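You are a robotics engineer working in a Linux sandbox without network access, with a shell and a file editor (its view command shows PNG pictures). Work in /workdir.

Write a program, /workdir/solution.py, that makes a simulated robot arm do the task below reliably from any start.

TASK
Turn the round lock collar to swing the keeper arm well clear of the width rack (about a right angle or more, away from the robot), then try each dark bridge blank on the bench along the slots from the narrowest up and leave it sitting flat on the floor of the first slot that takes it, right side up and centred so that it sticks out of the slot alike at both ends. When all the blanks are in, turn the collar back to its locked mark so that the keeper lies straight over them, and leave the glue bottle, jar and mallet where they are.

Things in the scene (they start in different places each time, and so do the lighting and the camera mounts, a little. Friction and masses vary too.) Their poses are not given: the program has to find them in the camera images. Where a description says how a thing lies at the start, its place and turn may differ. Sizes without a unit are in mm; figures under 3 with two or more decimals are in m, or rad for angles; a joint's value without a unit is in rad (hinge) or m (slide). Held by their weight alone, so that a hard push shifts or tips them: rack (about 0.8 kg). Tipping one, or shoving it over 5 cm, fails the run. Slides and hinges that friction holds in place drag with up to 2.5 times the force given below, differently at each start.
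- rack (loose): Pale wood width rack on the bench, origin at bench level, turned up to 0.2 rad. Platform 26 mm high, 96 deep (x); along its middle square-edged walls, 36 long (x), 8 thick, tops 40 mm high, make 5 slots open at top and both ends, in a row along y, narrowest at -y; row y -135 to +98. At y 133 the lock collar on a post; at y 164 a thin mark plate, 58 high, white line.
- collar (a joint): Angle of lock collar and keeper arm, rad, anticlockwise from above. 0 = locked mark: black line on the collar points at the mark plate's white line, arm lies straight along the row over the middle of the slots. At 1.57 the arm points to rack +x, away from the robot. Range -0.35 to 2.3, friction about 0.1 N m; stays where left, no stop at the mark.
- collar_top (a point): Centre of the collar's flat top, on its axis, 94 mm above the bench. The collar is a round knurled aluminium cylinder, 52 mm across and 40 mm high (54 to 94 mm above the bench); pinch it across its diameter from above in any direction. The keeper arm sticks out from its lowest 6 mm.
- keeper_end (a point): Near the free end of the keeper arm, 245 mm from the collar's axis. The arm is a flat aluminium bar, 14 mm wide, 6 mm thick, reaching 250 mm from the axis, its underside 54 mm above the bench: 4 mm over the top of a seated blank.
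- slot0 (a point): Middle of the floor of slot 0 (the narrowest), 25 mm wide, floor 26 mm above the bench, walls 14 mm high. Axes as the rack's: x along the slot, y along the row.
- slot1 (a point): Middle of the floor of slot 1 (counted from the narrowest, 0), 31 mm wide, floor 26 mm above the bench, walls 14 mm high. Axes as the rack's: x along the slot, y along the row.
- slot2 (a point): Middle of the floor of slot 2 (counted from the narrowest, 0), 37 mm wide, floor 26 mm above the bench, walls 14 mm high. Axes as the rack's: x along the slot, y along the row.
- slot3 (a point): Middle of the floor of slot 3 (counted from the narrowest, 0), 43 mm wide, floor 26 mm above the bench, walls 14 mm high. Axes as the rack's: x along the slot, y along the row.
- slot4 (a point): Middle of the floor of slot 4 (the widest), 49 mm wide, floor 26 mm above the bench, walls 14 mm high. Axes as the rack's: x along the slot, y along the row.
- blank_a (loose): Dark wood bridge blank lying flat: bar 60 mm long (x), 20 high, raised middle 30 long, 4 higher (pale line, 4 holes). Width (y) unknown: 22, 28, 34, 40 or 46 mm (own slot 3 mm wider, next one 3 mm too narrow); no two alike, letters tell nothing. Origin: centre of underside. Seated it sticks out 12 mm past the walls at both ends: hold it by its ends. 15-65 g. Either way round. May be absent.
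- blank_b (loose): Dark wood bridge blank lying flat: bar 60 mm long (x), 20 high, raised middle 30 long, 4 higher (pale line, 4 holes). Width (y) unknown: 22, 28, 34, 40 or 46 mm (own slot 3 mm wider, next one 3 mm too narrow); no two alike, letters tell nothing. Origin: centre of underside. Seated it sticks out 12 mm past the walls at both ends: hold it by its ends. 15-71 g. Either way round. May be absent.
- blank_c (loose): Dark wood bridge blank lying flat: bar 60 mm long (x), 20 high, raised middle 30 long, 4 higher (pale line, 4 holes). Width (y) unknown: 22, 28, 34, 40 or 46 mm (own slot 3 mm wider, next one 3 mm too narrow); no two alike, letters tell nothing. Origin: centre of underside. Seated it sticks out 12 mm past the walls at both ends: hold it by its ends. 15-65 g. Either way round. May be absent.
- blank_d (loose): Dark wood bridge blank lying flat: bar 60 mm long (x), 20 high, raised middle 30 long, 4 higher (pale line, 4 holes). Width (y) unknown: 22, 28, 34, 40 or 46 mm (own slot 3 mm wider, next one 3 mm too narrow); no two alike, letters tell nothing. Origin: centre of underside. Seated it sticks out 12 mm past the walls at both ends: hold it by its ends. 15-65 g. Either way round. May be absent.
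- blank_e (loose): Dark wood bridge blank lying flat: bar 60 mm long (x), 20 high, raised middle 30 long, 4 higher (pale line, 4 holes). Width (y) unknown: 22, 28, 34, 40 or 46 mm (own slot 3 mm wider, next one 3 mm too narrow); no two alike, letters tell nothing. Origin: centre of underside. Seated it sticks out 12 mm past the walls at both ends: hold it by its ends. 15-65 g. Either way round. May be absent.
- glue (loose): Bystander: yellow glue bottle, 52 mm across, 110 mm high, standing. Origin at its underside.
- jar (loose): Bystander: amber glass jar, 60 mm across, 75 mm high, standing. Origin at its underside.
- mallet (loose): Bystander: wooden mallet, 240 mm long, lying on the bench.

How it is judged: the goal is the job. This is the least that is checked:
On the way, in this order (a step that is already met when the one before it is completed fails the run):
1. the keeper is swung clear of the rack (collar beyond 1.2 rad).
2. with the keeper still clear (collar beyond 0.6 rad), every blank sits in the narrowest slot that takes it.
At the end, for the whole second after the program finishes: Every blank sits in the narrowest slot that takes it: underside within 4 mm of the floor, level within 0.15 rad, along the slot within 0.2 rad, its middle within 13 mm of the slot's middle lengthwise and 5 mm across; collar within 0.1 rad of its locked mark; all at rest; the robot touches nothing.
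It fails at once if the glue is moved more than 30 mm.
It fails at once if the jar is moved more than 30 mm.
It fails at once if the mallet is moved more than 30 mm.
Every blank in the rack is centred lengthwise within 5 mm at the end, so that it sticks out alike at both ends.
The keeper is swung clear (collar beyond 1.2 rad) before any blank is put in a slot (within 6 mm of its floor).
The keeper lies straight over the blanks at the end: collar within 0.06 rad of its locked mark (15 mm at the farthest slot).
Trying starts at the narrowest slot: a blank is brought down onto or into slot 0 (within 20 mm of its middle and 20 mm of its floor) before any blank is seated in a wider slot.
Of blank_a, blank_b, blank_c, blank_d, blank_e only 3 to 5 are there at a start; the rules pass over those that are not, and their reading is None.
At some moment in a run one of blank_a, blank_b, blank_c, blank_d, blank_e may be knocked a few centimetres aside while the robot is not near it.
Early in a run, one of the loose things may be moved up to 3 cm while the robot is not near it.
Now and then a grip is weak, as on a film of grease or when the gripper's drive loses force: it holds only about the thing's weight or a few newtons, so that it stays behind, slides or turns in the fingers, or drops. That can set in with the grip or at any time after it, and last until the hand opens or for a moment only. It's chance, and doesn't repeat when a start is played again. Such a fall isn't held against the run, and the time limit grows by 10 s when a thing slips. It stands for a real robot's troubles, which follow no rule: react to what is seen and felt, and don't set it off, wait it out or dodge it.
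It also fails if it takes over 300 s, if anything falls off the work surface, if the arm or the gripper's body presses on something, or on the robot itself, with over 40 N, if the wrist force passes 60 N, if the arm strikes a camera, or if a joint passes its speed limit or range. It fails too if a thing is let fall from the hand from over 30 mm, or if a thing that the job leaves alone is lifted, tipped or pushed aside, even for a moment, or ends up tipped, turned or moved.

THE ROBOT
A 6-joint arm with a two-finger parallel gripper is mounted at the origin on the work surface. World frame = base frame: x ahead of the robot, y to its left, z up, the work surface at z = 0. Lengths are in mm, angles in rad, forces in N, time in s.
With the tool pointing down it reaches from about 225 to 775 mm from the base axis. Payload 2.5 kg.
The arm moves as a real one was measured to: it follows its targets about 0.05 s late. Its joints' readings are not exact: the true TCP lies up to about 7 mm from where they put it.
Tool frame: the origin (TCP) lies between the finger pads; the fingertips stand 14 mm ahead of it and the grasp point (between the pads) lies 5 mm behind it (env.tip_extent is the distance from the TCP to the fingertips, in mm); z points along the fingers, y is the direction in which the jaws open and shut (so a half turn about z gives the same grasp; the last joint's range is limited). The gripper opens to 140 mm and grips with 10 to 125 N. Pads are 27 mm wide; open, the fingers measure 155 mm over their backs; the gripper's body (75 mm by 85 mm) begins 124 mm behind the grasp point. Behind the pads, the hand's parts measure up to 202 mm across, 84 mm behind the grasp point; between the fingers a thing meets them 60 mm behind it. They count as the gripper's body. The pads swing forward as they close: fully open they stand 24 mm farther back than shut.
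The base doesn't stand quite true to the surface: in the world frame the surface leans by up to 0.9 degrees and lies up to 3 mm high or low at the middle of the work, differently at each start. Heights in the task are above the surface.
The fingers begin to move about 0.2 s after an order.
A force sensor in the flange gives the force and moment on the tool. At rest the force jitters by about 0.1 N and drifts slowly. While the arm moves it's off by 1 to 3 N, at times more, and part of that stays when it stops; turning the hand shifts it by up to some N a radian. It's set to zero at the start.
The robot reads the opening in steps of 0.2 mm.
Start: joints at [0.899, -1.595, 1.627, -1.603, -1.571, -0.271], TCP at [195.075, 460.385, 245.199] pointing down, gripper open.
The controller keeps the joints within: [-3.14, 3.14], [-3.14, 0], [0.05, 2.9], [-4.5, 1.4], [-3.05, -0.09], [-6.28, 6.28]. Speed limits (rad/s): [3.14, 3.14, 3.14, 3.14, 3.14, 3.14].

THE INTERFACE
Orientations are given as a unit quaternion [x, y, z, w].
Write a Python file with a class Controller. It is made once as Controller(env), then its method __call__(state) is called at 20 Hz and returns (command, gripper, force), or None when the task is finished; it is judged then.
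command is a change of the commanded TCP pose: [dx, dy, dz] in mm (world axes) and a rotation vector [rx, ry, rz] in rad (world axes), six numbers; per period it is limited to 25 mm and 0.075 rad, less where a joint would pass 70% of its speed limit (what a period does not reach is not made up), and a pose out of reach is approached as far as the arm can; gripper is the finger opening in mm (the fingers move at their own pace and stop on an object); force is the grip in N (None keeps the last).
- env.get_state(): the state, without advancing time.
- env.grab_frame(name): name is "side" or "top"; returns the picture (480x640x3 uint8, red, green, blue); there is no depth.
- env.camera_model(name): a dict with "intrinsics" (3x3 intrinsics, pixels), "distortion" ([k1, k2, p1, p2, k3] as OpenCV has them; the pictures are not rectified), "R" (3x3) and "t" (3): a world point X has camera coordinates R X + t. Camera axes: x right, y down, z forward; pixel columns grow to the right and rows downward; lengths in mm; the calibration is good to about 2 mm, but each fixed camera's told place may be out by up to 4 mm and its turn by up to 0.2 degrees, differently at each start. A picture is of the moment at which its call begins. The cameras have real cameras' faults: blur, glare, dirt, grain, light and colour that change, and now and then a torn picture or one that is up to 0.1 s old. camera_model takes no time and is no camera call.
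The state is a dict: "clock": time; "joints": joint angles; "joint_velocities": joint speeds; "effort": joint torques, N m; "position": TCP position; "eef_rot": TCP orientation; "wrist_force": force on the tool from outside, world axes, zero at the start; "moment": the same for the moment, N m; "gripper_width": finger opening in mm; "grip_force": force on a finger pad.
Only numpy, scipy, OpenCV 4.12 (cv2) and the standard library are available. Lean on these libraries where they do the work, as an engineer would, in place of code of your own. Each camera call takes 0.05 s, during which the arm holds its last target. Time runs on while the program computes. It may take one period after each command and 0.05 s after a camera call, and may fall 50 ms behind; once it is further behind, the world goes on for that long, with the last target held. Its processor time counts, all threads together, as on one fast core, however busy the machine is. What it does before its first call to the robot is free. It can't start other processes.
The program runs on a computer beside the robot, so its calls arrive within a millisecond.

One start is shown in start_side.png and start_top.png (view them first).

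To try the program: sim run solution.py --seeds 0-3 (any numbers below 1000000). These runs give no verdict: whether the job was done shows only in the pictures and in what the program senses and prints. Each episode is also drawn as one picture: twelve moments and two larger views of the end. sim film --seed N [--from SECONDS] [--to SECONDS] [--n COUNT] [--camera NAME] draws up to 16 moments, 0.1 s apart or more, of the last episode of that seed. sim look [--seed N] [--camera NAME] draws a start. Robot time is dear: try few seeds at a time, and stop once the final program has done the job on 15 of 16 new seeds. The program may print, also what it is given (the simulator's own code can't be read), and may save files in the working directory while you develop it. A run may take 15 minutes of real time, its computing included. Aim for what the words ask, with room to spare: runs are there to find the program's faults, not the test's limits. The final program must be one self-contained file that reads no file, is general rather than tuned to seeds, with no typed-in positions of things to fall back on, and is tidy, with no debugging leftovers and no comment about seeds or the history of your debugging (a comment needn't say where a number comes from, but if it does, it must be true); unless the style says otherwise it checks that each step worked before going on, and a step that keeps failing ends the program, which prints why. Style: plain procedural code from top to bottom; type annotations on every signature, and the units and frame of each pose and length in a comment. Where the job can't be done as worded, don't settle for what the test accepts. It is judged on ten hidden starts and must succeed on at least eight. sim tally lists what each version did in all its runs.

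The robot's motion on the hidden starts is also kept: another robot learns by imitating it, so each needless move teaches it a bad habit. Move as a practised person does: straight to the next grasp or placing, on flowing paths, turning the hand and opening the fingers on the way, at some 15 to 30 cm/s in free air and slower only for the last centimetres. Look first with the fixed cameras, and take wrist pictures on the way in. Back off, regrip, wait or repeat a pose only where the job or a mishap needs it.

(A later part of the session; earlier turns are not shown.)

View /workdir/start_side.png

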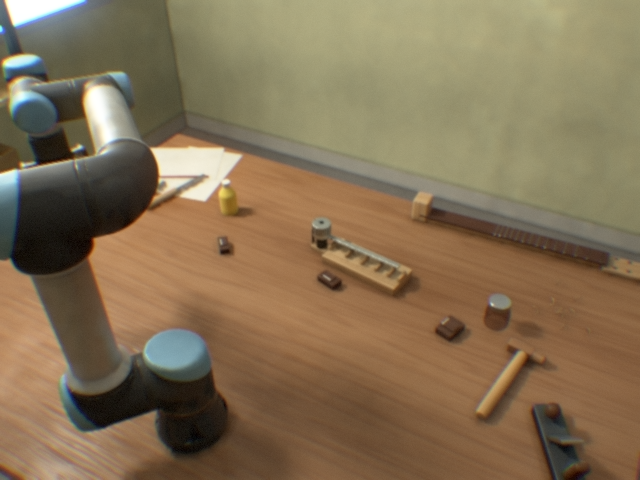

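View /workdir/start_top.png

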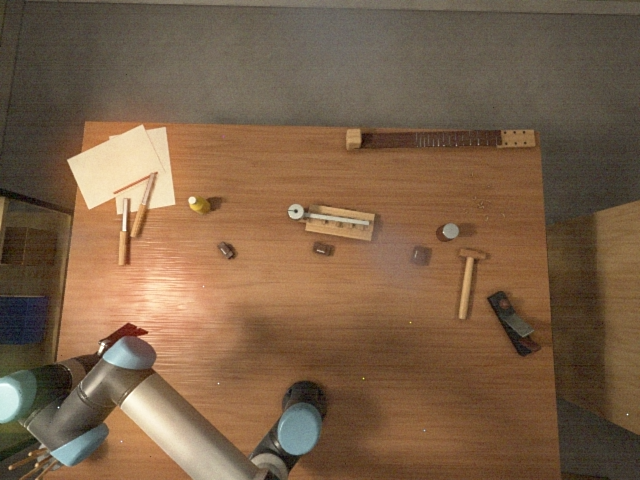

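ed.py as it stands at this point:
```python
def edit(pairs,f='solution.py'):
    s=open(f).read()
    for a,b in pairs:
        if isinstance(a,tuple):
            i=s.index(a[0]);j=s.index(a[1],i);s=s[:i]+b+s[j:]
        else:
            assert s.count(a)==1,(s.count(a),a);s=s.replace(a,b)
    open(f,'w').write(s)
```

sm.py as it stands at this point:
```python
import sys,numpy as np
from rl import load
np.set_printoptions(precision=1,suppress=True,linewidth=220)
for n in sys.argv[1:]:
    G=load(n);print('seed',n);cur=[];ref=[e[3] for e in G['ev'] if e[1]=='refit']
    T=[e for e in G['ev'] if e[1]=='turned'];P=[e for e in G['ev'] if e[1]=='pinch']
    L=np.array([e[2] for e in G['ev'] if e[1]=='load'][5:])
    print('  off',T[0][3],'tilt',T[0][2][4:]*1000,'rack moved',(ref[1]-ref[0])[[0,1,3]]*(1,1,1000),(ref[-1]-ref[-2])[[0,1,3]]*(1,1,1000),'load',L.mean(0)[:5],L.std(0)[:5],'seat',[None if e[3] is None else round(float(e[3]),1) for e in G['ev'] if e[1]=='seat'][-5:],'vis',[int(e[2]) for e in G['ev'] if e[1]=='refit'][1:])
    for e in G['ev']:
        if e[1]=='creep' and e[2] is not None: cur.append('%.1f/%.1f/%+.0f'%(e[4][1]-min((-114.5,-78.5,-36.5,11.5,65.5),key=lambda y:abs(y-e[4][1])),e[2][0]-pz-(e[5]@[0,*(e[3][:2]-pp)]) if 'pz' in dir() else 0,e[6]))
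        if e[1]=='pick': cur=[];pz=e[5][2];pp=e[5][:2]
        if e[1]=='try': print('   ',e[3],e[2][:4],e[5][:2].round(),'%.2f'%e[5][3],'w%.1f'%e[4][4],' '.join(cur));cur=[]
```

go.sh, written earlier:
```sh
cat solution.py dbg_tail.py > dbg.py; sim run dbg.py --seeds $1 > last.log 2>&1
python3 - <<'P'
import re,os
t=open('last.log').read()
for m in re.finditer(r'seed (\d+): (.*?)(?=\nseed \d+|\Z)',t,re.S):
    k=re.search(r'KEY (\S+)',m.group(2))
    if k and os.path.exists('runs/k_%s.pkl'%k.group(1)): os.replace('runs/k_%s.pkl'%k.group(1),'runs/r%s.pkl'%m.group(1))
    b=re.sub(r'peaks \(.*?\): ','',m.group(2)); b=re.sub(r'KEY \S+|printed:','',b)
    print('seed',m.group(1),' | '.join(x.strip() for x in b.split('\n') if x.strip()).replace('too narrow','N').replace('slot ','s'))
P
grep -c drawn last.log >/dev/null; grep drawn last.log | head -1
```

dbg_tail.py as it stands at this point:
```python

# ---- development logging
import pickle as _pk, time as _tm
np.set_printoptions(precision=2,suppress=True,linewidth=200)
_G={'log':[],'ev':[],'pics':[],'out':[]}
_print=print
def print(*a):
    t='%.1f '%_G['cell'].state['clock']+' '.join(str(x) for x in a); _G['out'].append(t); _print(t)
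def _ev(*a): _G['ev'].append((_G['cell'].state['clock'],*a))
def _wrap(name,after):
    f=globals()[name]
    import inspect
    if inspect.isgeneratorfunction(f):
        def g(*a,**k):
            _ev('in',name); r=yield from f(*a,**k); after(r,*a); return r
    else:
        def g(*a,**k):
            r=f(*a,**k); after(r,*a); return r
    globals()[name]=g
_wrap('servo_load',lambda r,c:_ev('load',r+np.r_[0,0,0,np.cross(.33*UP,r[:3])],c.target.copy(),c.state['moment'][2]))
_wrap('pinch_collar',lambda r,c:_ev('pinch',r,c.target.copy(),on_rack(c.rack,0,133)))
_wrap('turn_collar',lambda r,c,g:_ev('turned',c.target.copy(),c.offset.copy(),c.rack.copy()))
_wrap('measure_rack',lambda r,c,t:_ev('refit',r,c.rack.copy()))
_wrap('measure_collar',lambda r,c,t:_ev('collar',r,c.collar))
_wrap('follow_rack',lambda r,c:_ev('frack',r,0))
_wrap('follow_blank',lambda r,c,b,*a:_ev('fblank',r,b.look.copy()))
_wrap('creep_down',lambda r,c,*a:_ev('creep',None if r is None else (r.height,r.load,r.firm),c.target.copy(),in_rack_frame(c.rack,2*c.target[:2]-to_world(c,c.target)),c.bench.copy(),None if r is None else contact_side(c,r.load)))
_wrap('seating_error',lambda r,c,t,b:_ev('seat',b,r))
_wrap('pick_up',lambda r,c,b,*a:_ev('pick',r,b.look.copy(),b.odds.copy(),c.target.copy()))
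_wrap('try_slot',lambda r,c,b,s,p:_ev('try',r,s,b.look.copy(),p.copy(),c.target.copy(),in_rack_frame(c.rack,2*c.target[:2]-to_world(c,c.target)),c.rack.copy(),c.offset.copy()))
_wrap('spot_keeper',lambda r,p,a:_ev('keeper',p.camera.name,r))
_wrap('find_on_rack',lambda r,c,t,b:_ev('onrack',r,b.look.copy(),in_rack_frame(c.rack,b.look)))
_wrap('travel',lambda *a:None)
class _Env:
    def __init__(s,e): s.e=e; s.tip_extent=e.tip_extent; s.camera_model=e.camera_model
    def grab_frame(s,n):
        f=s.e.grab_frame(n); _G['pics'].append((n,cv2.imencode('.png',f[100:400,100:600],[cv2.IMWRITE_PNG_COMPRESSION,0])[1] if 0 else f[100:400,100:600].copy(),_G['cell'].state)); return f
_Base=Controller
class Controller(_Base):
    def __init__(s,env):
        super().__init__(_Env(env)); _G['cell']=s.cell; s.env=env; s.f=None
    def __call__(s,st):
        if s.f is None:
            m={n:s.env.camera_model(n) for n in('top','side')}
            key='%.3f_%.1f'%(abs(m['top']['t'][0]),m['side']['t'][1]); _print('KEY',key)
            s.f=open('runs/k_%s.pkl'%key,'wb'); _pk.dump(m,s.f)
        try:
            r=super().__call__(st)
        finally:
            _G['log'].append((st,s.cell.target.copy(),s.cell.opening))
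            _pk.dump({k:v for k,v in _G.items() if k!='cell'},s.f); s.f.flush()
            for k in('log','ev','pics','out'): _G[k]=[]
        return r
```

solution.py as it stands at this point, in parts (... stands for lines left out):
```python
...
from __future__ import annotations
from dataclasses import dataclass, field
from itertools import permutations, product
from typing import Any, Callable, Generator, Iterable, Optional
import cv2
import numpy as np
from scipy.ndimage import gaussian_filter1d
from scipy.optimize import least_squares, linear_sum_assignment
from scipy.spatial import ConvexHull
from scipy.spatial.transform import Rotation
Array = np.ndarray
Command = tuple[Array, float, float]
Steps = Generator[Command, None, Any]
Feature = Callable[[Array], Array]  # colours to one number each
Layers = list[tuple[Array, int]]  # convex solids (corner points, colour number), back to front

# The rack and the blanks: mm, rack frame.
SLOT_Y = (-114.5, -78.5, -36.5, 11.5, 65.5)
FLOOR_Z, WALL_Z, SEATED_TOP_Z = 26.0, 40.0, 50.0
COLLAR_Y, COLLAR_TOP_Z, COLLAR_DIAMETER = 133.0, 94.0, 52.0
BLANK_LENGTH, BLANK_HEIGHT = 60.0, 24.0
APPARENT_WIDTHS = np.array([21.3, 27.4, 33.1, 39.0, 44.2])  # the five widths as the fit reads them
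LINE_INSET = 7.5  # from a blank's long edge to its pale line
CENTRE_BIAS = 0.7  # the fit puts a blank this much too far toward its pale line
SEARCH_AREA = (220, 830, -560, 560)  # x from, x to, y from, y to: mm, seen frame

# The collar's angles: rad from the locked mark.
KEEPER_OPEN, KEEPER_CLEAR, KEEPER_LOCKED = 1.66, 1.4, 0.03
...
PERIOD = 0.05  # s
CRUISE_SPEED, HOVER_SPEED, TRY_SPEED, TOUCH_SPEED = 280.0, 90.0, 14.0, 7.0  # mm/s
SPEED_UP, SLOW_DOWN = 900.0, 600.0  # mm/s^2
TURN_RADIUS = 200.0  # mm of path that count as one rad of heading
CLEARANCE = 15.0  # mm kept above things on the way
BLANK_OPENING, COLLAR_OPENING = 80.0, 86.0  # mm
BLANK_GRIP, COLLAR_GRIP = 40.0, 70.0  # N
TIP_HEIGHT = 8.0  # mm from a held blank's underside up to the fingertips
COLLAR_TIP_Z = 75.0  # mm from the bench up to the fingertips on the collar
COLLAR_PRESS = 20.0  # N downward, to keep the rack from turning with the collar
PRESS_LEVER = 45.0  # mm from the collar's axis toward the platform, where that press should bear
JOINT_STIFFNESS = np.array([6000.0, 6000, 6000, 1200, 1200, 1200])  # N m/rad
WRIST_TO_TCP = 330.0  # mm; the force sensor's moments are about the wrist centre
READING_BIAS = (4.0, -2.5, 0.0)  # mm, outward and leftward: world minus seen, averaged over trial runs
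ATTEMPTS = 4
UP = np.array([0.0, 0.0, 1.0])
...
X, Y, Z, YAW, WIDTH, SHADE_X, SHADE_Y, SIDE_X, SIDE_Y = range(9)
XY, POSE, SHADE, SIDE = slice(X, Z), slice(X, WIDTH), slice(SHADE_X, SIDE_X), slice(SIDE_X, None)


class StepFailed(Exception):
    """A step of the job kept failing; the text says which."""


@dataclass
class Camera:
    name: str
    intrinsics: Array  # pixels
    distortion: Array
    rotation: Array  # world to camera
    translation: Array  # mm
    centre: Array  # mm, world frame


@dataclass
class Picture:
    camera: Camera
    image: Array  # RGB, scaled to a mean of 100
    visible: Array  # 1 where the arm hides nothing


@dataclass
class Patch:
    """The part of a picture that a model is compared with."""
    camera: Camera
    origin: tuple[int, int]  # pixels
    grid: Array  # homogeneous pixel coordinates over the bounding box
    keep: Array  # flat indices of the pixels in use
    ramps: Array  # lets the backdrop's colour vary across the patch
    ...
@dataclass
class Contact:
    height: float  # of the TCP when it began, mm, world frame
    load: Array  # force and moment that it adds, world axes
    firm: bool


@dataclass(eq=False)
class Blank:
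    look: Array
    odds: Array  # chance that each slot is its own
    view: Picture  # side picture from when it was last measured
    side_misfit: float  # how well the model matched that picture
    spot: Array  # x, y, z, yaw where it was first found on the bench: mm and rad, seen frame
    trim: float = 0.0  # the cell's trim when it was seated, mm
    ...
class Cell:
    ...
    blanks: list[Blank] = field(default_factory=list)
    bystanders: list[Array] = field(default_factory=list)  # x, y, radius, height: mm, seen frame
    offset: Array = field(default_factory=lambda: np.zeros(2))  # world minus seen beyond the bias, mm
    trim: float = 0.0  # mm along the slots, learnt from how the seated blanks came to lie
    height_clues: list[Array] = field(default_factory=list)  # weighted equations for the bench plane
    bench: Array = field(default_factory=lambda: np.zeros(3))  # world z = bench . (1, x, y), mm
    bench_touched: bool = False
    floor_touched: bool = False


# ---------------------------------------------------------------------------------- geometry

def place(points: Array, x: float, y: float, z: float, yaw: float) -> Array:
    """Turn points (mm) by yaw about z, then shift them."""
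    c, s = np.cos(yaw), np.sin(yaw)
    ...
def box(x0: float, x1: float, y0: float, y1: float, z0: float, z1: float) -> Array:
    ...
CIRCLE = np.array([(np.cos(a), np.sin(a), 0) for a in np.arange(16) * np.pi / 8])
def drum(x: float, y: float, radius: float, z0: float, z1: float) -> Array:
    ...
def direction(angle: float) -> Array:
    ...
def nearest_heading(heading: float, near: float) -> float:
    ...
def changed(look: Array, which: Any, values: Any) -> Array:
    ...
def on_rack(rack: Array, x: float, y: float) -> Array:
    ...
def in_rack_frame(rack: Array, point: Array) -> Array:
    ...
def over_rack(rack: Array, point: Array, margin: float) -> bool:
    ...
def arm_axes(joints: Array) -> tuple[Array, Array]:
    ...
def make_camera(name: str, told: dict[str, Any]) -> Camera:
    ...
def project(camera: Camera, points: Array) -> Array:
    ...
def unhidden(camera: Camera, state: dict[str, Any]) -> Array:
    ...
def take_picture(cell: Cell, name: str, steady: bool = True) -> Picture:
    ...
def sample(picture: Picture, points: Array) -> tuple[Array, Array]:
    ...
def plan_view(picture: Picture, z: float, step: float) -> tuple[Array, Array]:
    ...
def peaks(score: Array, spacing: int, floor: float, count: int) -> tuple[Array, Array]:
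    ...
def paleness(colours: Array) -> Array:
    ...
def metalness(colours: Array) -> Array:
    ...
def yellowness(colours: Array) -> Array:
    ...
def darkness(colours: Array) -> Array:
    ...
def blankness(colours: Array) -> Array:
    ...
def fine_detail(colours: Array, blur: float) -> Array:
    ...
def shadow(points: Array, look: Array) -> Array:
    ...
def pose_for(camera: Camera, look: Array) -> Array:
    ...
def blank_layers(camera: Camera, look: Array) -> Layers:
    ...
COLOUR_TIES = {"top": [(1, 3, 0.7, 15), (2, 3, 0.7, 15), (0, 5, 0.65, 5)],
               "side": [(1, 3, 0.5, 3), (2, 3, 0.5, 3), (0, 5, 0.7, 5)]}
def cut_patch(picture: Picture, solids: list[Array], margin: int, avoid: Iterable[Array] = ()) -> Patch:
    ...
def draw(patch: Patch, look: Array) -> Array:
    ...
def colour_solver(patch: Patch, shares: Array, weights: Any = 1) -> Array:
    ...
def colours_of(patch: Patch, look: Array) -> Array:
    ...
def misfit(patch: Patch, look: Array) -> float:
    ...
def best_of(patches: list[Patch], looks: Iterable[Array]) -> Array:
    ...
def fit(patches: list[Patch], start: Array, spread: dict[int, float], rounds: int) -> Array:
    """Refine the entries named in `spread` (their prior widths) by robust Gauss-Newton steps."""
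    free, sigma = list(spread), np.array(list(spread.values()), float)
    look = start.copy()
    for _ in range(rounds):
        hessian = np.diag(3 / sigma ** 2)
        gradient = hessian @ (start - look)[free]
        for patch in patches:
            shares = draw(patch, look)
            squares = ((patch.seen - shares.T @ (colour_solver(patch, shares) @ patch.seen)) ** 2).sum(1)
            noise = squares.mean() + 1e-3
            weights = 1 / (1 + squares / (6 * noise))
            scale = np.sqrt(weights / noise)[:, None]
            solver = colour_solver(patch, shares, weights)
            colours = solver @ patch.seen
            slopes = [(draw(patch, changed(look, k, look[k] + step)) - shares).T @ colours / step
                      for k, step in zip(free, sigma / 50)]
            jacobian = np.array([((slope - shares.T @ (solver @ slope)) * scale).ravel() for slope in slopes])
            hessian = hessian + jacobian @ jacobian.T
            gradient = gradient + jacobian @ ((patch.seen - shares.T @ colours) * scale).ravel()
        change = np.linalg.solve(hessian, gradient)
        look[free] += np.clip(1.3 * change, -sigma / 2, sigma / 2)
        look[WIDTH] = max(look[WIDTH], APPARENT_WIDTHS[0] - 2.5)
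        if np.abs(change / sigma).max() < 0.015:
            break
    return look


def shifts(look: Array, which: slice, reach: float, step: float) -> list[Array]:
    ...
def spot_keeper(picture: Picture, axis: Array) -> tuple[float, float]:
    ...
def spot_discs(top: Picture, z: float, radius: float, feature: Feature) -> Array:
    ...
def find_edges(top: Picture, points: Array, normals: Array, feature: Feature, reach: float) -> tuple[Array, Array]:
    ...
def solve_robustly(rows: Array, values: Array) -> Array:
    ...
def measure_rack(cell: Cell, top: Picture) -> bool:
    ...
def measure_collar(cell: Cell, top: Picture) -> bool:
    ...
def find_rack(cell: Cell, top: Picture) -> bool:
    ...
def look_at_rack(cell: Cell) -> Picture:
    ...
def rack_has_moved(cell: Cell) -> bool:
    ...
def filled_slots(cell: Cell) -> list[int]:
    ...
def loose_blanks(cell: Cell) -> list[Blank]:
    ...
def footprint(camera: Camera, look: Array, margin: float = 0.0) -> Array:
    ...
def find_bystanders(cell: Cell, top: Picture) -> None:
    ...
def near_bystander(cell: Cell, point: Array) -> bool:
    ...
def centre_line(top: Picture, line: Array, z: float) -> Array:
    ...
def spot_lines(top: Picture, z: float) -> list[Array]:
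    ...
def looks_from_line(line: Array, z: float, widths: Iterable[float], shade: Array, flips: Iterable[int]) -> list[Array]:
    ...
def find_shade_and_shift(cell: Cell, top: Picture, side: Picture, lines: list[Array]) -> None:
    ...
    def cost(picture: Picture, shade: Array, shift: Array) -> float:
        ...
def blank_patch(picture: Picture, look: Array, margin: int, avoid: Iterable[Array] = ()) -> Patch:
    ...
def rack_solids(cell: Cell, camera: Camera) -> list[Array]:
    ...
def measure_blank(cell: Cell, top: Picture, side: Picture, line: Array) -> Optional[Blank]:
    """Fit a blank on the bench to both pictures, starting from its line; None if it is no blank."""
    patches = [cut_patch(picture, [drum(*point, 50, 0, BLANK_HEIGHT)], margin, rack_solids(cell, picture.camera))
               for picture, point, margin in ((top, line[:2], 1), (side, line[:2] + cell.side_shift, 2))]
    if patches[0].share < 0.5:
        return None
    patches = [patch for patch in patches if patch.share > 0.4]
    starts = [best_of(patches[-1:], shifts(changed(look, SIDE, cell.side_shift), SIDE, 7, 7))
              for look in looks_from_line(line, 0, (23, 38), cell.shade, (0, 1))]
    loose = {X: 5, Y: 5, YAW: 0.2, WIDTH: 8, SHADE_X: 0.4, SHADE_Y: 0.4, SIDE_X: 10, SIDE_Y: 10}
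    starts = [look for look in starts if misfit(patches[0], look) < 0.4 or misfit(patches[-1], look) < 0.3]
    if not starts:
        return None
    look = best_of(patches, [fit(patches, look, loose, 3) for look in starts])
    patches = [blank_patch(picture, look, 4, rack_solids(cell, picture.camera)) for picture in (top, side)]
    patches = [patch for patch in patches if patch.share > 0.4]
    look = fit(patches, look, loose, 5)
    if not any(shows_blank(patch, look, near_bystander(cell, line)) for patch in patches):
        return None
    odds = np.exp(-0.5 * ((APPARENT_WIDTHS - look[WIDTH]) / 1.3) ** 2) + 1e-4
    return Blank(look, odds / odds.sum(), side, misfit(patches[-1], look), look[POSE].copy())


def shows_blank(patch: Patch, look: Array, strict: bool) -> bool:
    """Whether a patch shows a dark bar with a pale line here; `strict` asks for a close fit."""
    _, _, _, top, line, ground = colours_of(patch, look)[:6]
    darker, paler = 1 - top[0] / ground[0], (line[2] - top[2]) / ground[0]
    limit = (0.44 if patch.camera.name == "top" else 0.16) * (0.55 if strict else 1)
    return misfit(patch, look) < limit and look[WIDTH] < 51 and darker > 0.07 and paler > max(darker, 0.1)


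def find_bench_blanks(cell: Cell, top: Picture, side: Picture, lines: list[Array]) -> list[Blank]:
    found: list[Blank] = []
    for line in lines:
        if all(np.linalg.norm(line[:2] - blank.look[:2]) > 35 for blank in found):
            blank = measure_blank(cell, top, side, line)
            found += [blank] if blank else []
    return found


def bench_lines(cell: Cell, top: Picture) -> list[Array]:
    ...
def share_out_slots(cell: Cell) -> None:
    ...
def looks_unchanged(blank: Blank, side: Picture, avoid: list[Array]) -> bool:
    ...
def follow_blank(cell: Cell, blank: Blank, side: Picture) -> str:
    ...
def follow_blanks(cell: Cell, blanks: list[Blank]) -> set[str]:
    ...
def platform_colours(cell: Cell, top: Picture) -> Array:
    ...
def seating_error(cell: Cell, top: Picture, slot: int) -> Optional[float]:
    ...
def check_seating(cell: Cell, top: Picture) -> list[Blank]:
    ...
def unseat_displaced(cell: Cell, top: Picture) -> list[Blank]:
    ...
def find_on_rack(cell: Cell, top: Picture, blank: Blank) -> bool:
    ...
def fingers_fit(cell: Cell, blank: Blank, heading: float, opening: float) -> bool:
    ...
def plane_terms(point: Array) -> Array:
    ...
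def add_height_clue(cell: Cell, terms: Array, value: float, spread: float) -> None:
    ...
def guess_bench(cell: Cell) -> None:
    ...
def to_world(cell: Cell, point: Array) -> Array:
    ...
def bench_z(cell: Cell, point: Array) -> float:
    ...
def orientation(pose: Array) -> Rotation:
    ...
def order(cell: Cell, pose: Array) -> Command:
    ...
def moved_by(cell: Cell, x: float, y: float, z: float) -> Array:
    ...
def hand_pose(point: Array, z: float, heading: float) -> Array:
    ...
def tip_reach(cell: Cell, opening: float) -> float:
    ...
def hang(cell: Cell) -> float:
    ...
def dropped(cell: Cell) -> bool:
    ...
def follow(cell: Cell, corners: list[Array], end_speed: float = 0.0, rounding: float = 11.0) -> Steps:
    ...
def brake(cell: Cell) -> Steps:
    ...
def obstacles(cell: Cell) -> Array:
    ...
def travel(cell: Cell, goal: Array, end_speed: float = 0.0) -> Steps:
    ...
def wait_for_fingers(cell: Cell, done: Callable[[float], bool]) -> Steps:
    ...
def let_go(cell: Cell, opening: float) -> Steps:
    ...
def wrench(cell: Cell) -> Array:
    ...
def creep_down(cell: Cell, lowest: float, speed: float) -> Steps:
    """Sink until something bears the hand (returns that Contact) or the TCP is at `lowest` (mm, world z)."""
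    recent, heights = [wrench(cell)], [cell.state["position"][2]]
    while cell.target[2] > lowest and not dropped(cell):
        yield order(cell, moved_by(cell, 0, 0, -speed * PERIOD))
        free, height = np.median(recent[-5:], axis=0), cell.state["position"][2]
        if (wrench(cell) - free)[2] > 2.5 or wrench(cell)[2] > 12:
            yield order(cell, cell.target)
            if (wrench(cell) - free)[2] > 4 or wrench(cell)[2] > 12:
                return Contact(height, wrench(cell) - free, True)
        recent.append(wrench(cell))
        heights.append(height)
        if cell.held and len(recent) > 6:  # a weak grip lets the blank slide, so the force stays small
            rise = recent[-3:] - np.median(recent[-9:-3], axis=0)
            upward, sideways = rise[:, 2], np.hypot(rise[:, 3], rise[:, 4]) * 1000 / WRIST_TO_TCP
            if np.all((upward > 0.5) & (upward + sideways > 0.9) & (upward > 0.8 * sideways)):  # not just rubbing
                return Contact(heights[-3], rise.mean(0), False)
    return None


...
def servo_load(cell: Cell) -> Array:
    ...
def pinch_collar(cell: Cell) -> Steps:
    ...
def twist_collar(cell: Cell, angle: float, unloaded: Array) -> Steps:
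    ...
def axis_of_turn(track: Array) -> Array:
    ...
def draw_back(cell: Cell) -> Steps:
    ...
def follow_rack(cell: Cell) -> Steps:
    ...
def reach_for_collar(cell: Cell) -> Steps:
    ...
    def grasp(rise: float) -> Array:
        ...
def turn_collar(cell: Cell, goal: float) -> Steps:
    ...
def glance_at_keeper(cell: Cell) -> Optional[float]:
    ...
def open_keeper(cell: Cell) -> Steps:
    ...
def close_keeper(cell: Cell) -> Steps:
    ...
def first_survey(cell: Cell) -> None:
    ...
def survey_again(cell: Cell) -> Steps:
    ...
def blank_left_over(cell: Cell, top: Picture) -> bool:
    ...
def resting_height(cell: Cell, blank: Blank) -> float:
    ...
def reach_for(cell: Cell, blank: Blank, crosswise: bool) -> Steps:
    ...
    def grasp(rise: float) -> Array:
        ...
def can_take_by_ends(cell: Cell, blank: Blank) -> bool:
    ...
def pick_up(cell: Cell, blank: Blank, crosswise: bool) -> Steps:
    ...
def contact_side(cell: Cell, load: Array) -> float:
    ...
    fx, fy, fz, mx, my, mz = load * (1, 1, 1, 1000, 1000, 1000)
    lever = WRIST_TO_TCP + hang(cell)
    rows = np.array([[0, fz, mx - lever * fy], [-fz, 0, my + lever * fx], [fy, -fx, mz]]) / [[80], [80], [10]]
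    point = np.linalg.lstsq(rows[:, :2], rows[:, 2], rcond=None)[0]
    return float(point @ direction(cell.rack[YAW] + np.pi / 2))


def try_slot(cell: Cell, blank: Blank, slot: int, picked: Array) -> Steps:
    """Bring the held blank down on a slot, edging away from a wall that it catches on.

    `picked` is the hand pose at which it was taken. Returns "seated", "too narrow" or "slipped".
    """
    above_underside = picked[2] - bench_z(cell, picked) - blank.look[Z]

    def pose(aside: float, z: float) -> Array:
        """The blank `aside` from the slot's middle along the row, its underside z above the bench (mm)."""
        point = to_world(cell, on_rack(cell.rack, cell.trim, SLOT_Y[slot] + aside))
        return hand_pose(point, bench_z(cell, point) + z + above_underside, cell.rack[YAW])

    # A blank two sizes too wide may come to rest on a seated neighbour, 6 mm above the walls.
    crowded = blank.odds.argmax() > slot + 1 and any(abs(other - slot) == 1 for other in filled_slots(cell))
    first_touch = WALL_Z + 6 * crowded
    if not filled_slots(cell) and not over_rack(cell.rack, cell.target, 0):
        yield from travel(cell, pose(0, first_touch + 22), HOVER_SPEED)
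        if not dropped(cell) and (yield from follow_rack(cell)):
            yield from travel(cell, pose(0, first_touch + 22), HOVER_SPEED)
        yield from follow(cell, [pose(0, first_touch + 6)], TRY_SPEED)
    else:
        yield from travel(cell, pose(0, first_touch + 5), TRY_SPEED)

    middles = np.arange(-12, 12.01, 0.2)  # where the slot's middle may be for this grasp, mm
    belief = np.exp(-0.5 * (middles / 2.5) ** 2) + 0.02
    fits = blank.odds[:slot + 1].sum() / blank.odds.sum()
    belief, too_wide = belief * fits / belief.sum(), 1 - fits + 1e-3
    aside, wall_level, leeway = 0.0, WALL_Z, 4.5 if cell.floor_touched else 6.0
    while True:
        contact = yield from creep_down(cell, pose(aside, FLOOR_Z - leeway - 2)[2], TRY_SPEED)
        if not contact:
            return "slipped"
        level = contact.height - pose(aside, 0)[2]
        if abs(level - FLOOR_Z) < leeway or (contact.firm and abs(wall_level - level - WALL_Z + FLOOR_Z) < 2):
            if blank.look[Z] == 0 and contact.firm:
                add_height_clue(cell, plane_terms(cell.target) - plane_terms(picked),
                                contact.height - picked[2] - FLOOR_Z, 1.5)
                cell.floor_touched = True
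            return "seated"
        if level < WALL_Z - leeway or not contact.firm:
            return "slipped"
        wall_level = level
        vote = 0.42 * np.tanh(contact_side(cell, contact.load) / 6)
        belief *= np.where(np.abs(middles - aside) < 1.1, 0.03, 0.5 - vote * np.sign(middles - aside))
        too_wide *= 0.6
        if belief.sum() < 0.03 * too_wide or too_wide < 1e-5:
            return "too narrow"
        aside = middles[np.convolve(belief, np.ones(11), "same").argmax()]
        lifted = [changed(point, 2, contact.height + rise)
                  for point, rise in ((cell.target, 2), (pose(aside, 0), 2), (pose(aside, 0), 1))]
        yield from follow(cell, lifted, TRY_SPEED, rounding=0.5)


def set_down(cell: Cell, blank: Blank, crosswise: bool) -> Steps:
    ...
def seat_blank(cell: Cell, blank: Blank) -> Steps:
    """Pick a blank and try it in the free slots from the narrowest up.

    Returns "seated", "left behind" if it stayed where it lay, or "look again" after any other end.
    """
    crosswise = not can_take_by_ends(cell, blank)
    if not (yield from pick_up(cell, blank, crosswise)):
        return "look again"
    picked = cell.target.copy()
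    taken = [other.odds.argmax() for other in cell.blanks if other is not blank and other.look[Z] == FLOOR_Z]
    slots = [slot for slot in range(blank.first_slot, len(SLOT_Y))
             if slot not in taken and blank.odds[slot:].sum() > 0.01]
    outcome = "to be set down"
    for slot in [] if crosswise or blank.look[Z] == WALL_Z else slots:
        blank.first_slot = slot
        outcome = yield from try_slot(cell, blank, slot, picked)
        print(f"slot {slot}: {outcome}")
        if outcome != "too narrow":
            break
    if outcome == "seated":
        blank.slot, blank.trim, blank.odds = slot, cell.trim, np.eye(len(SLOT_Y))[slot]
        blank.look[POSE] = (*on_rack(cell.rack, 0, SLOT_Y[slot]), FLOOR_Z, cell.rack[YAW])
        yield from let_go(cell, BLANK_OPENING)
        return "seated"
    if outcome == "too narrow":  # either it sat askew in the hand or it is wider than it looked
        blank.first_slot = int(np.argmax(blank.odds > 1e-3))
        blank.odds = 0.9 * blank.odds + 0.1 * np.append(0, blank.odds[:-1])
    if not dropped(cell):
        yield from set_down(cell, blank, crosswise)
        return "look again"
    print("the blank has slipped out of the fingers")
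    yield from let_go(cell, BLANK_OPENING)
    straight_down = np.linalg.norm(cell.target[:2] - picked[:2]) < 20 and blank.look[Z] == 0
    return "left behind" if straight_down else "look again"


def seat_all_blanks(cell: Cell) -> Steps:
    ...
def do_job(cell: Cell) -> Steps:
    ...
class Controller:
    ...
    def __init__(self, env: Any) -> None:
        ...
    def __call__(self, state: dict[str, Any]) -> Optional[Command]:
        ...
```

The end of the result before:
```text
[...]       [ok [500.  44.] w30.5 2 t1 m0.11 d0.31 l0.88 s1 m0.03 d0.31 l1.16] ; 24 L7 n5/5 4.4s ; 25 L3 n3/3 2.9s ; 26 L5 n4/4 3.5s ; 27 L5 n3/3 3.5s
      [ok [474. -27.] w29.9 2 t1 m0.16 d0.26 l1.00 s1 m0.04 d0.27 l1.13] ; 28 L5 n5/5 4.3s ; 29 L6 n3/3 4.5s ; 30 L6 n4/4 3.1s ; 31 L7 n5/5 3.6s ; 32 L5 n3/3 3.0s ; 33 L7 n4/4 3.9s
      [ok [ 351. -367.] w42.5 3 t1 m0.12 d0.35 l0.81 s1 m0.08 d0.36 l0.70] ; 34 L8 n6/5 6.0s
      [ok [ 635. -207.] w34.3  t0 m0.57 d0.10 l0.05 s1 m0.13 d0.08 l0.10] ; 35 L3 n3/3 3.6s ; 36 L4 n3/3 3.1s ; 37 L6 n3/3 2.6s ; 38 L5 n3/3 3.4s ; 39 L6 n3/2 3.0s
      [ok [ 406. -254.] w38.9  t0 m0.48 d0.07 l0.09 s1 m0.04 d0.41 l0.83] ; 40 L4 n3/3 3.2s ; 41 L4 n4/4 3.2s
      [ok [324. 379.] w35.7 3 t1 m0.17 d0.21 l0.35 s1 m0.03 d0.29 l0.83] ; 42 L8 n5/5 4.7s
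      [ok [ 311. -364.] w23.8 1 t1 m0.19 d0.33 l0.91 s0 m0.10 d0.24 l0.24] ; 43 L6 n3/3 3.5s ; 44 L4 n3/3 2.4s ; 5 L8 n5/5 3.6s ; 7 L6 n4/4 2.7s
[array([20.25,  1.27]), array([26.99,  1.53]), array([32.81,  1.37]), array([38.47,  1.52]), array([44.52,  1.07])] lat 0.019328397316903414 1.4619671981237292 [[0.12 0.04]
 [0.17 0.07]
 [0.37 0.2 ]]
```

```bash
cd /workdir && export OMP_NUM_THREADS=1 OPENBLAS_NUM_THREADS=1; cat > e8.py <<'E'
from ed import edit
edit([
("[21.3, 27.4, 33.1, 39.0, 44.2]","[20.8, 27.0, 32.8, 38.6, 44.5]"),
("look[WIDTH]) / 1.3) ** 2)","look[WIDTH]) / 1.5) ** 2)"),
("APPARENT_WIDTHS[0] - 2.5)","APPARENT_WIDTHS[0] - 2)"),
(("def shows_blank(","def find_bench_blanks("),'''def shows_blank(patch: Patch, look: Array, strict: bool) -> bool:
    """Whether a patch shows a dark bar with a pale line here; `strict` asks for a closer fit."""
    _, _, _, top, line, ground = colours_of(patch, look)[:6]
    darker, paler = 1 - top[0] / ground[0], (line[2] - top[2]) / ground[0]
    most_misfit, least_darker, least_paler = {"top": (0.44, 0.07, 0.1), "side": (0.12, 0.2, 0.45)}[patch.camera.name]
    return (misfit(patch, look) < most_misfit * (0.55 if strict else 1) and look[WIDTH] < 51
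            and darker > least_darker and paler > max(darker, least_paler))


'''),
('''            upward, sideways = rise[:, 2], np.hypot(rise[:, 3], rise[:, 4]) * 1000 / WRIST_TO_TCP
            if np.all((upward > 0.5) & (upward + sideways > 0.9) & (upward > 0.8 * sideways)):  # not just rubbing
''','''            rubbing = np.abs(rise[:, 3:5] @ direction(cell.target[3])) * 1000 / WRIST_TO_TCP  # N from a wall
            if np.all(rise[:, 2] > np.maximum(0.7, 2.2 * rubbing)):
'''),
('''@dataclass(eq=False)
class Blank:''','''@dataclass
class Hold:
    """How a blank sits in the hand."""
    picked: Array  # hand pose at which it was taken
    drop: float  # from the TCP down to its underside, mm
    leeway: float = 6.0  # how far out that may be, bench height included, mm


@dataclass(eq=False)
class Blank:'''),
("    floor_touched: bool = False\n",""),
('''def try_slot(cell: Cell, blank: Blank, slot: int, picked: Array) -> Steps:
    """Bring the held blank down on a slot, edging away from a wall that it catches on.

    `picked` is the hand pose at which it was taken. Returns "seated", "too narrow" or "slipped".
    """
    above_underside = picked[2] - bench_z(cell, picked) - blank.look[Z]

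''','''def try_slot(cell: Cell, blank: Blank, slot: int, hold: Hold) -> Steps:
    """Bring the held blank down on a slot, edging away from a wall that it catches on.

    Returns "seated", "too narrow" or "slipped".
    """
'''),
("+ z + above_underside,","+ z + hold.drop,"),
(("    aside, wall_level, leeway =","        vote = "),'''    aside = 0.0
    while True:
        contact = yield from creep_down(cell, pose(aside, FLOOR_Z - hold.leeway - 2)[2], TRY_SPEED)
        if not contact:
            return "slipped"
        level = contact.height - pose(aside, 0)[2]
        if abs(level - FLOOR_Z) < hold.leeway:
            if blank.look[Z] == 0 and contact.firm:
                add_height_clue(cell, plane_terms(cell.target) - plane_terms(hold.picked),
                                contact.height - hold.picked[2] - FLOOR_Z, 1.5)
            return "seated"
        if level < WALL_Z - hold.leeway or not contact.firm:
            return "slipped"
        if not crowded:  # it rests on the walls, whose height is known
            hold.drop, hold.leeway = hold.drop + level - WALL_Z, 3.5
'''),
("belief.sum() < 0.03 * too_wide","belief.sum() < 0.012 * too_wide"),
("    picked = cell.target.copy()\n","    hold = Hold(cell.target.copy(), cell.target[2] - bench_z(cell, cell.target) - blank.look[Z])\n"),
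("try_slot(cell, blank, slot, picked)","try_slot(cell, blank, slot, hold)"),
("cell.target[:2] - picked[:2]) < 20","cell.target[:2] - hold.picked[:2]) < 20"),
])
E
python3 e8.py; sed -i 's/b.look.copy(),p.copy(),/b.look.copy(),p.picked.copy(),/' dbg_tail.py; grep -n "crowded" solution.py; python3 sm.py $(ls runs | tr -dc '0-9\n') | grep "too" | awk '{print $1,$7,$8,$9}' | grep -E "/4[4-9]" | head -30
```

```text
1341:    crowded = blank.odds.argmax() > slot + 1 and any(abs(other - slot) == 1 for other in filled_slots(cell))
1342:    first_touch = WALL_Z + 6 * crowded
1368:        if not crowded:  # it rests on the walls, whose height is known
1 -0.0/44.7/+25  
0 0.0/48.1/-1  
0 w39.9 0.0/47.4/+34 
0 -0.0/46.2/+31  
0 w44.6 0.0/47.6/+31 
0 w37.1 0.0/46.0/+15 
0 0.0/46.1/-17  
0 0.0/46.9/+27
```

```bash
cd /workdir && rm runs/r{5,7,10,13,14,15}.pkl; df -h . | tail -1; bash go.sh 20,36,39,45-52; python3 sm.py 20 36 39 45 46 47 48 49 50 51 52 | cut -c1-250
```

```text
/dev/vda        252G  3.5G   78G   5% /
seed 20 ran (49.82 s, 1.27 s of it while the program computed) | {'wrist_N': 21.54, 'joint_speed': 0.44} | 0.0 5 blanks on the bench | 8.4 a blank has been moved | 16.1 s0: seated | 21.6 s1: seated | 28.0 s2: seated | 34.2 s3: seated | 41.7 s4: seated | 48.4 done: slots [0, 1, 2, 3, 4] filled, collar at -0.018 rad
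seed 36 ran (39.48 s, 0.93 s of it while the program computed) | {'wrist_N': 21.71, 'joint_speed': 0.4} | 0.0 3 blanks on the bench | 13.7 s0: N | 15.7 s1: seated | 21.4 s0: N | 23.9 s2: seated | 28.4 s0: N | 31.0 s3: seated | 37.8 done: slots [1, 2, 3] filled, collar at 0.009 rad
seed 39 ran (44.65 s, 0.75 s of it while the program computed) | {'wrist_N': 21.44, 'joint_speed': 0.39} | 0.0 3 blanks on the bench | 4.1 the rack has been moved | 18.0 s0: N | 19.9 s1: seated | 25.4 s0: N | 28.0 s2: seated | 33.9 s0: N | 36.3 s3: seated | 43.0 done: slots [1, 2, 3] filled, collar at -0.006 rad
seed 45 ran (43.28 s, 0.92 s of it while the program computed) | {'wrist_N': 21.61, 'joint_speed': 0.39} | 0.0 3 blanks on the bench | 13.8 s0: N | 14.8 s1: N | 16.9 s2: seated | 21.6 s0: N | 23.1 s1: N | 25.6 s3: seated | 30.4 s0: N | 32.0 s1: N | 35.0 s4: seated | 41.6 done: slots [2, 3, 4] filled, collar at 0.001 rad
seed 46 ran (47.25 s, 1.0 s of it while the program computed) | {'wrist_N': 21.1, 'joint_speed': 0.4} | 0.0 5 blanks on the bench | 15.5 s0: seated | 20.4 s1: seated | 27.8 s2: seated | 33.5 s3: seated | 39.1 s4: seated | 45.8 done: slots [0, 1, 2, 3, 4] filled, collar at -0.006 rad
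seed 47 ran (47.19 s, 1.04 s of it while the program computed) | {'wrist_N': 21.52, 'joint_speed': 0.4} | 0.0 4 blanks on the bench | 16.1 s0: seated | 23.8 s1: seated | 28.7 s2: N | 30.8 s3: seated | 36.0 s2: N | 39.1 s4: seated | 45.7 done: slots [0, 1, 3, 4] filled, collar at 0.000 rad
seed 48 ran (63.85 s, 1.4 s of it while the program computed) | {'wrist_N': 21.36, 'joint_speed': 0.39} | 0.0 4 blanks on the bench | 8.1 a blank has been moved | 16.3 s0: N | 18.7 s1: seated | 23.6 s0: N | 26.0 s2: seated | 32.1 s0: slipped | 45.5 s0: N | 48.0 s3: seated | 52.8 s0: N | 55.8 s4: seated | 62.4 done: slots [1, 2, 3, 4] filled, collar at 0.004 rad
seed 49 ran (62.98 s, 1.97 s of it while the program computed) | {'wrist_N': 21.86, 'joint_speed': 0.41} | 0.0 5 blanks on the bench | 8.0 a blank has been moved | 16.3 s0: slipped | 31.0 s0: seated | 36.9 s1: seated | 41.8 s2: seated | 48.3 s3: seated | 54.9 s4: seated | 61.5 done: slots [0, 1, 2, 3, 4] filled, collar at -0.010 rad
seed 50 ran (65.14 s, 2.34 s of it while the program computed) | {'wrist_N': 21.6, 'joint_speed': 0.39} | 0.0 5 blanks on the bench | 8.1 a blank has been moved | 16.8 s0: seated | 22.7 s1: slipped | 36.9 s1: seated | 43.0 s2: seated | 49.4 s3: seated | 57.0 s4: seated | 63.7 done: slots [0, 1, 2, 3, 4] filled, collar at 0.000 rad
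seed 51 ran (43.48 s, 0.82 s of it while the program computed) | {'wrist_N': 21.01, 'joint_speed': 0.39} | 0.0 3 blanks on the bench | 15.3 s0: N | 17.7 s1: seated | 22.4 s0: N | 23.6 s2: N | 25.8 s3: seated | 30.8 s0: N | 32.4 s2: N | 35.2 s4: seated | 41.9 done: slots [1, 3, 4] filled, collar at -0.001 rad
seed 52 ran (49.17 s, 0.87 s of it while the program computed) | {'wrist_N': 21.23, 'joint_speed': 0.42} | 0.0 3 blanks on the bench | 14.6 s0: N | 16.6 s1: seated | 21.8 s0: N | 24.2 s2: seated | 26.8 the blank in s2 is not where it should be | 29.6 s0: N | 31.1 s3: N | 33.8 s4: seated | 40.7 s2: seated | 47.6 done: slots [1, 2, 4] filled, collar at 0.004 rad
seed 20 drawn, picture: /workdir/pics/film_107_20.png
seed 20
  off [0. 0.] tilt [  6.2 -10.2] rack moved [ 0.4 -0.3 -0.3] [-0.6  0.4  3.6] load [-0.4  0.3 19.  -0.7 -0.2] [1.9 0.7 2.2 0.4 0.5] seat [-0.2, 0.4, -0.4, -0.2, -1.4] vis [1, 1, 1, 1, 1, 1]
    0 seat [445. 188.] 0.16 w21.0 -0.0/27.9/-3
    1 seat [460.  27.] -0.09 w27.9 -0.0/27.4/-4
    2 seat [ 401. -186.] 1.50 w31.4 -0.0/27.4/-1
    3 seat [ 451. -334.] 1.24 w40.0 -0.0/28.3/+2
    4 seat [373. 267.] 1.41 w42.7 -0.0/26.8/+6
seed 36
  off [0. 0.] tilt [21.5  4.3] rack moved [-0.3 -0.5  2.9] [0.1 0.1 1.3] load [-0.3 -0.2 18.9 -0.6 -0.1] [1.7 0.7 2.9 0.6 0.6] seat [0.4, 0.0, -0.1, -0.6, -0.5] vis [1, 1, 1, 1]
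    0 too  [498. -38.] -0.39 w27.3 0.0/39.6/+1
    1 seat [498. -38.] -0.39 w27.3 0.0/25.6/-3
    0 too  [ 462. -273.] 0.05 w31.9 0.0/38.6/+4
    2 seat [ 462. -273.] 0.05 w31.9 0.0/24.6/+11
    0 too  [ 542. -114.] 0.13 w37.0 0.0/39.8/+2
    3 seat [ 542. -114.] 0.13 w37.0 0.0/26.0/+11
seed 39
  off [0. 0.] tilt [  4.2 -28.9] rack moved [18.7 -0.9 -1.9] [-0.1  0.   0. ] load [-0.2  0.1 18.4 -0.4 -0.2] [1.9 0.7 3.1 0.6 0.8] seat [-0.9, -0.1, -1.1, -0.2, 0.2] vis [1, 1, 1, 1, 1]
    0 too  [ 568. -373.] 0.68 w27.9 0.0/43.8/+3
    1 seat [ 568. -373.] 0.68 w27.9 0.0/30.1/+6
    0 too  [532. -20.] 1.34 w33.6 0.0/42.0/+15
    2 seat [532. -20.] 1.34 w33.6 0.0/41.0/-20 2.2/28.2/+11
    0 too  [ 407. -258.] 0.65 w38.9 0.0/41.8/+17
    3 seat [ 407. -258.] 0.65 w38.9 0.0/28.1/+16
seed 45
  off [0. 0.] tilt [18.  -2.1] rack moved [ 0.  -0.4  1.9] [-0.1  0.3  0.7] load [-0.4  0.2 18.8 -0.5 -0.3] [1.6 0.9 2.8 0.6 0.5] seat [2.0, -0.3, 0.2, -0.3, -1.2] vis [1, 1, 1, 1]
    0 too  [ 432. -168.] -0.63 w31.8 0.0/40.3/-4
    1 too  [ 432. -168.] -0.63 w31.8 0.0/40.4/+7
    2 seat [ 432. -168.] -0.63 w31.8 -0.0/26.5/-0
    0 too  [440. 178.] 0.23 w40.2 0.0/39.5/-4
    1 too  [440. 178.] 0.23 w40.2 0.0/39.5/-3
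    3 seat [440. 178.] 0.23 w40.2 -0.0/25.7/-6
    0 too  [429. -41.] -0.88 w44.3 0.0/40.0/-6
    1 too  [429. -41.] -0.88 w44.3 0.0/40.0/-8
    4 seat [429. -41.] -0.88 w44.3 -0.0/26.4/-3
seed 46
  off [0. 0.] tilt [17.1  2.6] rack moved [ 0.2 -0.7  3. ] [-0.3  0.2  2.2] load [-0.5  0.1 19.  -0.6 -0.1] [1.6 0.7 2.3 0.4 0.5] seat [-0.2, -1.0, -0.2, -0.4, 0.1] vis [1, 1, 1, 1, 1, 1]
    0 seat [504. -26.] -1.21 w20.8 0.0/27.2/-5
    1 seat [ 508. -112.] -0.00 w24.3 0.0/26.4/+3
    2 seat [438. 205.] -1.50 w32.4 0.0/26.7/+41
    3 seat [ 456. -191.] 0.95 w39.5 0.0/26.7/+4
    4 seat [471.  83.] 0.03 w46.3 0.0/26.1/-3
seed 47
  off [0. 0.] tilt [10.9 -5.6] rack moved [-0.2  1.  -4.8] [-0.2  0.1 -0. ] load [-0.3  0.1 18.8 -0.7 -0.1] [2.1 0.7 2.8 0.5 0.7] seat [0.2, -0.2, -0.4, 0.5, -0.3] vis [1, 1, 1, 1, 1]
    0 seat [497. 162.] 0.14 w21.2 0.0/27.4/-2
    1 seat [383. 328.] -0.84 w26.0 0.0/26.7/-15
    2 too  [ 480. -324.] -1.00 w37.7 0.0/44.6/-19
    3 seat [ 480. -324.] -1.00 w37.7 0.0/30.6/-19
    2 too  [ 548. -264.] -0.62 w45.6 0.0/37.6/-6
    4 seat [ 548. -264.] -0.62 w45.6 0.0/22.8/-2
seed 48
  off [0. 0.] tilt [4.  4.3] rack moved [ 0.  -0.6  0.4] [-0.2  0.1  0.7] load [-0.3  0.3 18.8 -0.8 -0.1] [1.7 1.1 2.7 0.5 0.8] seat [-0.4, -1.3, -0.1, -0.7, -1.1] vis [1, 1, 1, 1, 1, 1, 1]
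    0 too  [445. 246.] 1.29 w25.5 -0.0/41.9/+12
    1 seat [445. 246.] 1.29 w25.5 -0.0/41.5/+13 -2.2/27.9/+1
    0 too  [589. -46.] -0.90 w32.2 -0.0/40.5/-13
    2 seat [589. -46.] -0.90 w32.2 -0.0/26.3/-12
    0 slip [531. 331.] -0.97 w38.2 -0.0/48.7/-58
    0 too  [532. 329.] -0.92 w37.4 -0.0/40.7/-16
    3 seat [532. 329.] -0.92 w37.4 -0.0/26.3/-12
    0 too  [519.  27.] 1.00 w46.7 -0.0/46.1/+22
    4 seat [519.  27.] 1.00 w46.7 -0.0/26.3/+2
seed 49
  off [0. 0.] tilt [ 23.4 -18.8] rack moved [ 0.3 -0.2 -0.6] [-0.6  0.3  0.8] load [-0.4  0.1 18.8 -0.3 -0.4] [2.1 1.  2.8 0.5 0.7] seat [-2.2, 1.0, 0.3, 0.5, 0.4] vis [1, 1, 1, 1, 1, 1, 1, 1]
    0 slip [393. 383.] 0.19 w20.0 0.0/40.5/-16
    0 seat [394. 382.] 0.21 w20.0 0.0/40.4/-17 2.2/26.6/-16
    1 seat [ 418. -161.] 0.44 w28.5 0.0/27.4/+6
    2 seat [557. -98.] 0.31 w31.4 0.0/30.9/-13
    3 seat [ 497. -242.] -0.02 w37.4 0.0/24.9/+6
    4 seat [488. 204.] -1.50 w44.0 0.0/26.8/+3
seed 50
  off [0. 0.] tilt [33.  -0.5] rack moved [-0.1 -0.3 -1.5] [-0.  0.  2.] load [-0.  -0.4 18.8 -0.3 -0.1] [1.9 1.2 2.7 0.4 0.4] seat [-1.7, -0.8, -0.3, -0.8, -0.1] vis [1, 1, 1, 1, 1, 1, 1, 1]
    0 seat [385. 363.] 1.28 w21.0 -0.0/23.5/-12
    1 slip [427.  73.] -1.30 w29.0 -0.0/38.6/+44
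    1 seat [429.  72.] -1.26 w29.3 -0.0/25.3/+1
    2 seat [ 412. -123.] 0.21 w34.3 -0.0/39.3/+21 -2.2/25.5/+8
    3 seat [402. 239.] 0.53 w39.6 -0.0/25.0/+2
    4 seat [ 437. -283.] -1.08 w42.9 -0.0/26.0/+11
seed 51
  off [0. 0.] tilt [ 6.3 -5.8] rack moved [1.1 0.5 7.1] [-0.1  0.1  0.4] load [-0.2 -0.  18.8 -0.6  0. ] [1.4 0.5 2.7 0.4 0.5] seat [0.1, -1.2, 0.5, 1.6, -1.5] vis [1, 1, 1, 1]
    0 too  [524. 397.] -0.07 w27.4 0.0/41.0/+15
    1 seat [524. 397.] -0.07 w27.4 0.0/41.0/+12 -2.2/27.2/-5
    0 too  [ 450. -264.] 0.23 w39.2 0.0/42.1/+3
    2 too  [ 450. -264.] 0.23 w39.2 0.0/42.1/-21
    3 seat [ 450. -264.] 0.23 w39.2 0.0/28.4/+3
    0 too  [435. 117.] 0.15 w45.1 0.0/46.9/+26
    2 too  [435. 117.] 0.15 w45.1 0.0/41.1/-1
    4 seat [435. 117.] 0.15 w45.1 0.0/27.1/+2
seed 52
  off [0. 0.] tilt [18.8 -9.8] rack moved [-0.  -0.1  1. ] [-1.8 -0.1 -7.9] load [-0.4 -0.  18.8 -0.5  0. ] [1.5 0.6 2.8 0.4 0.5] seat [inf, -0.8, -0.6, -1.5, -1.1] vis [1, 1, 1, 0, 0, 1]
    0 too  [503. -26.] -1.74 w26.1 -0.0/40.3/-2
    1 seat [503. -26.] -1.74 w26.1 -0.0/26.5/-1
    0 too  [ 457. -318.] -0.06 w31.3 -0.0/39.7/+11
    2 seat [ 457. -318.] -0.06 w31.3 -0.0/25.5/+7
    0 too  [504. 134.] -1.59 w46.2 -0.0/46.1/+32
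    3 too  [504. 134.] -1.59 w46.2 -0.0/40.2/+6
    4 seat [504. 134.] -1.59 w46.2 -0.0/26.5/+2
    2 seat [655. -30.] -0.17 w32.8 -0.0/0.2/-2
```

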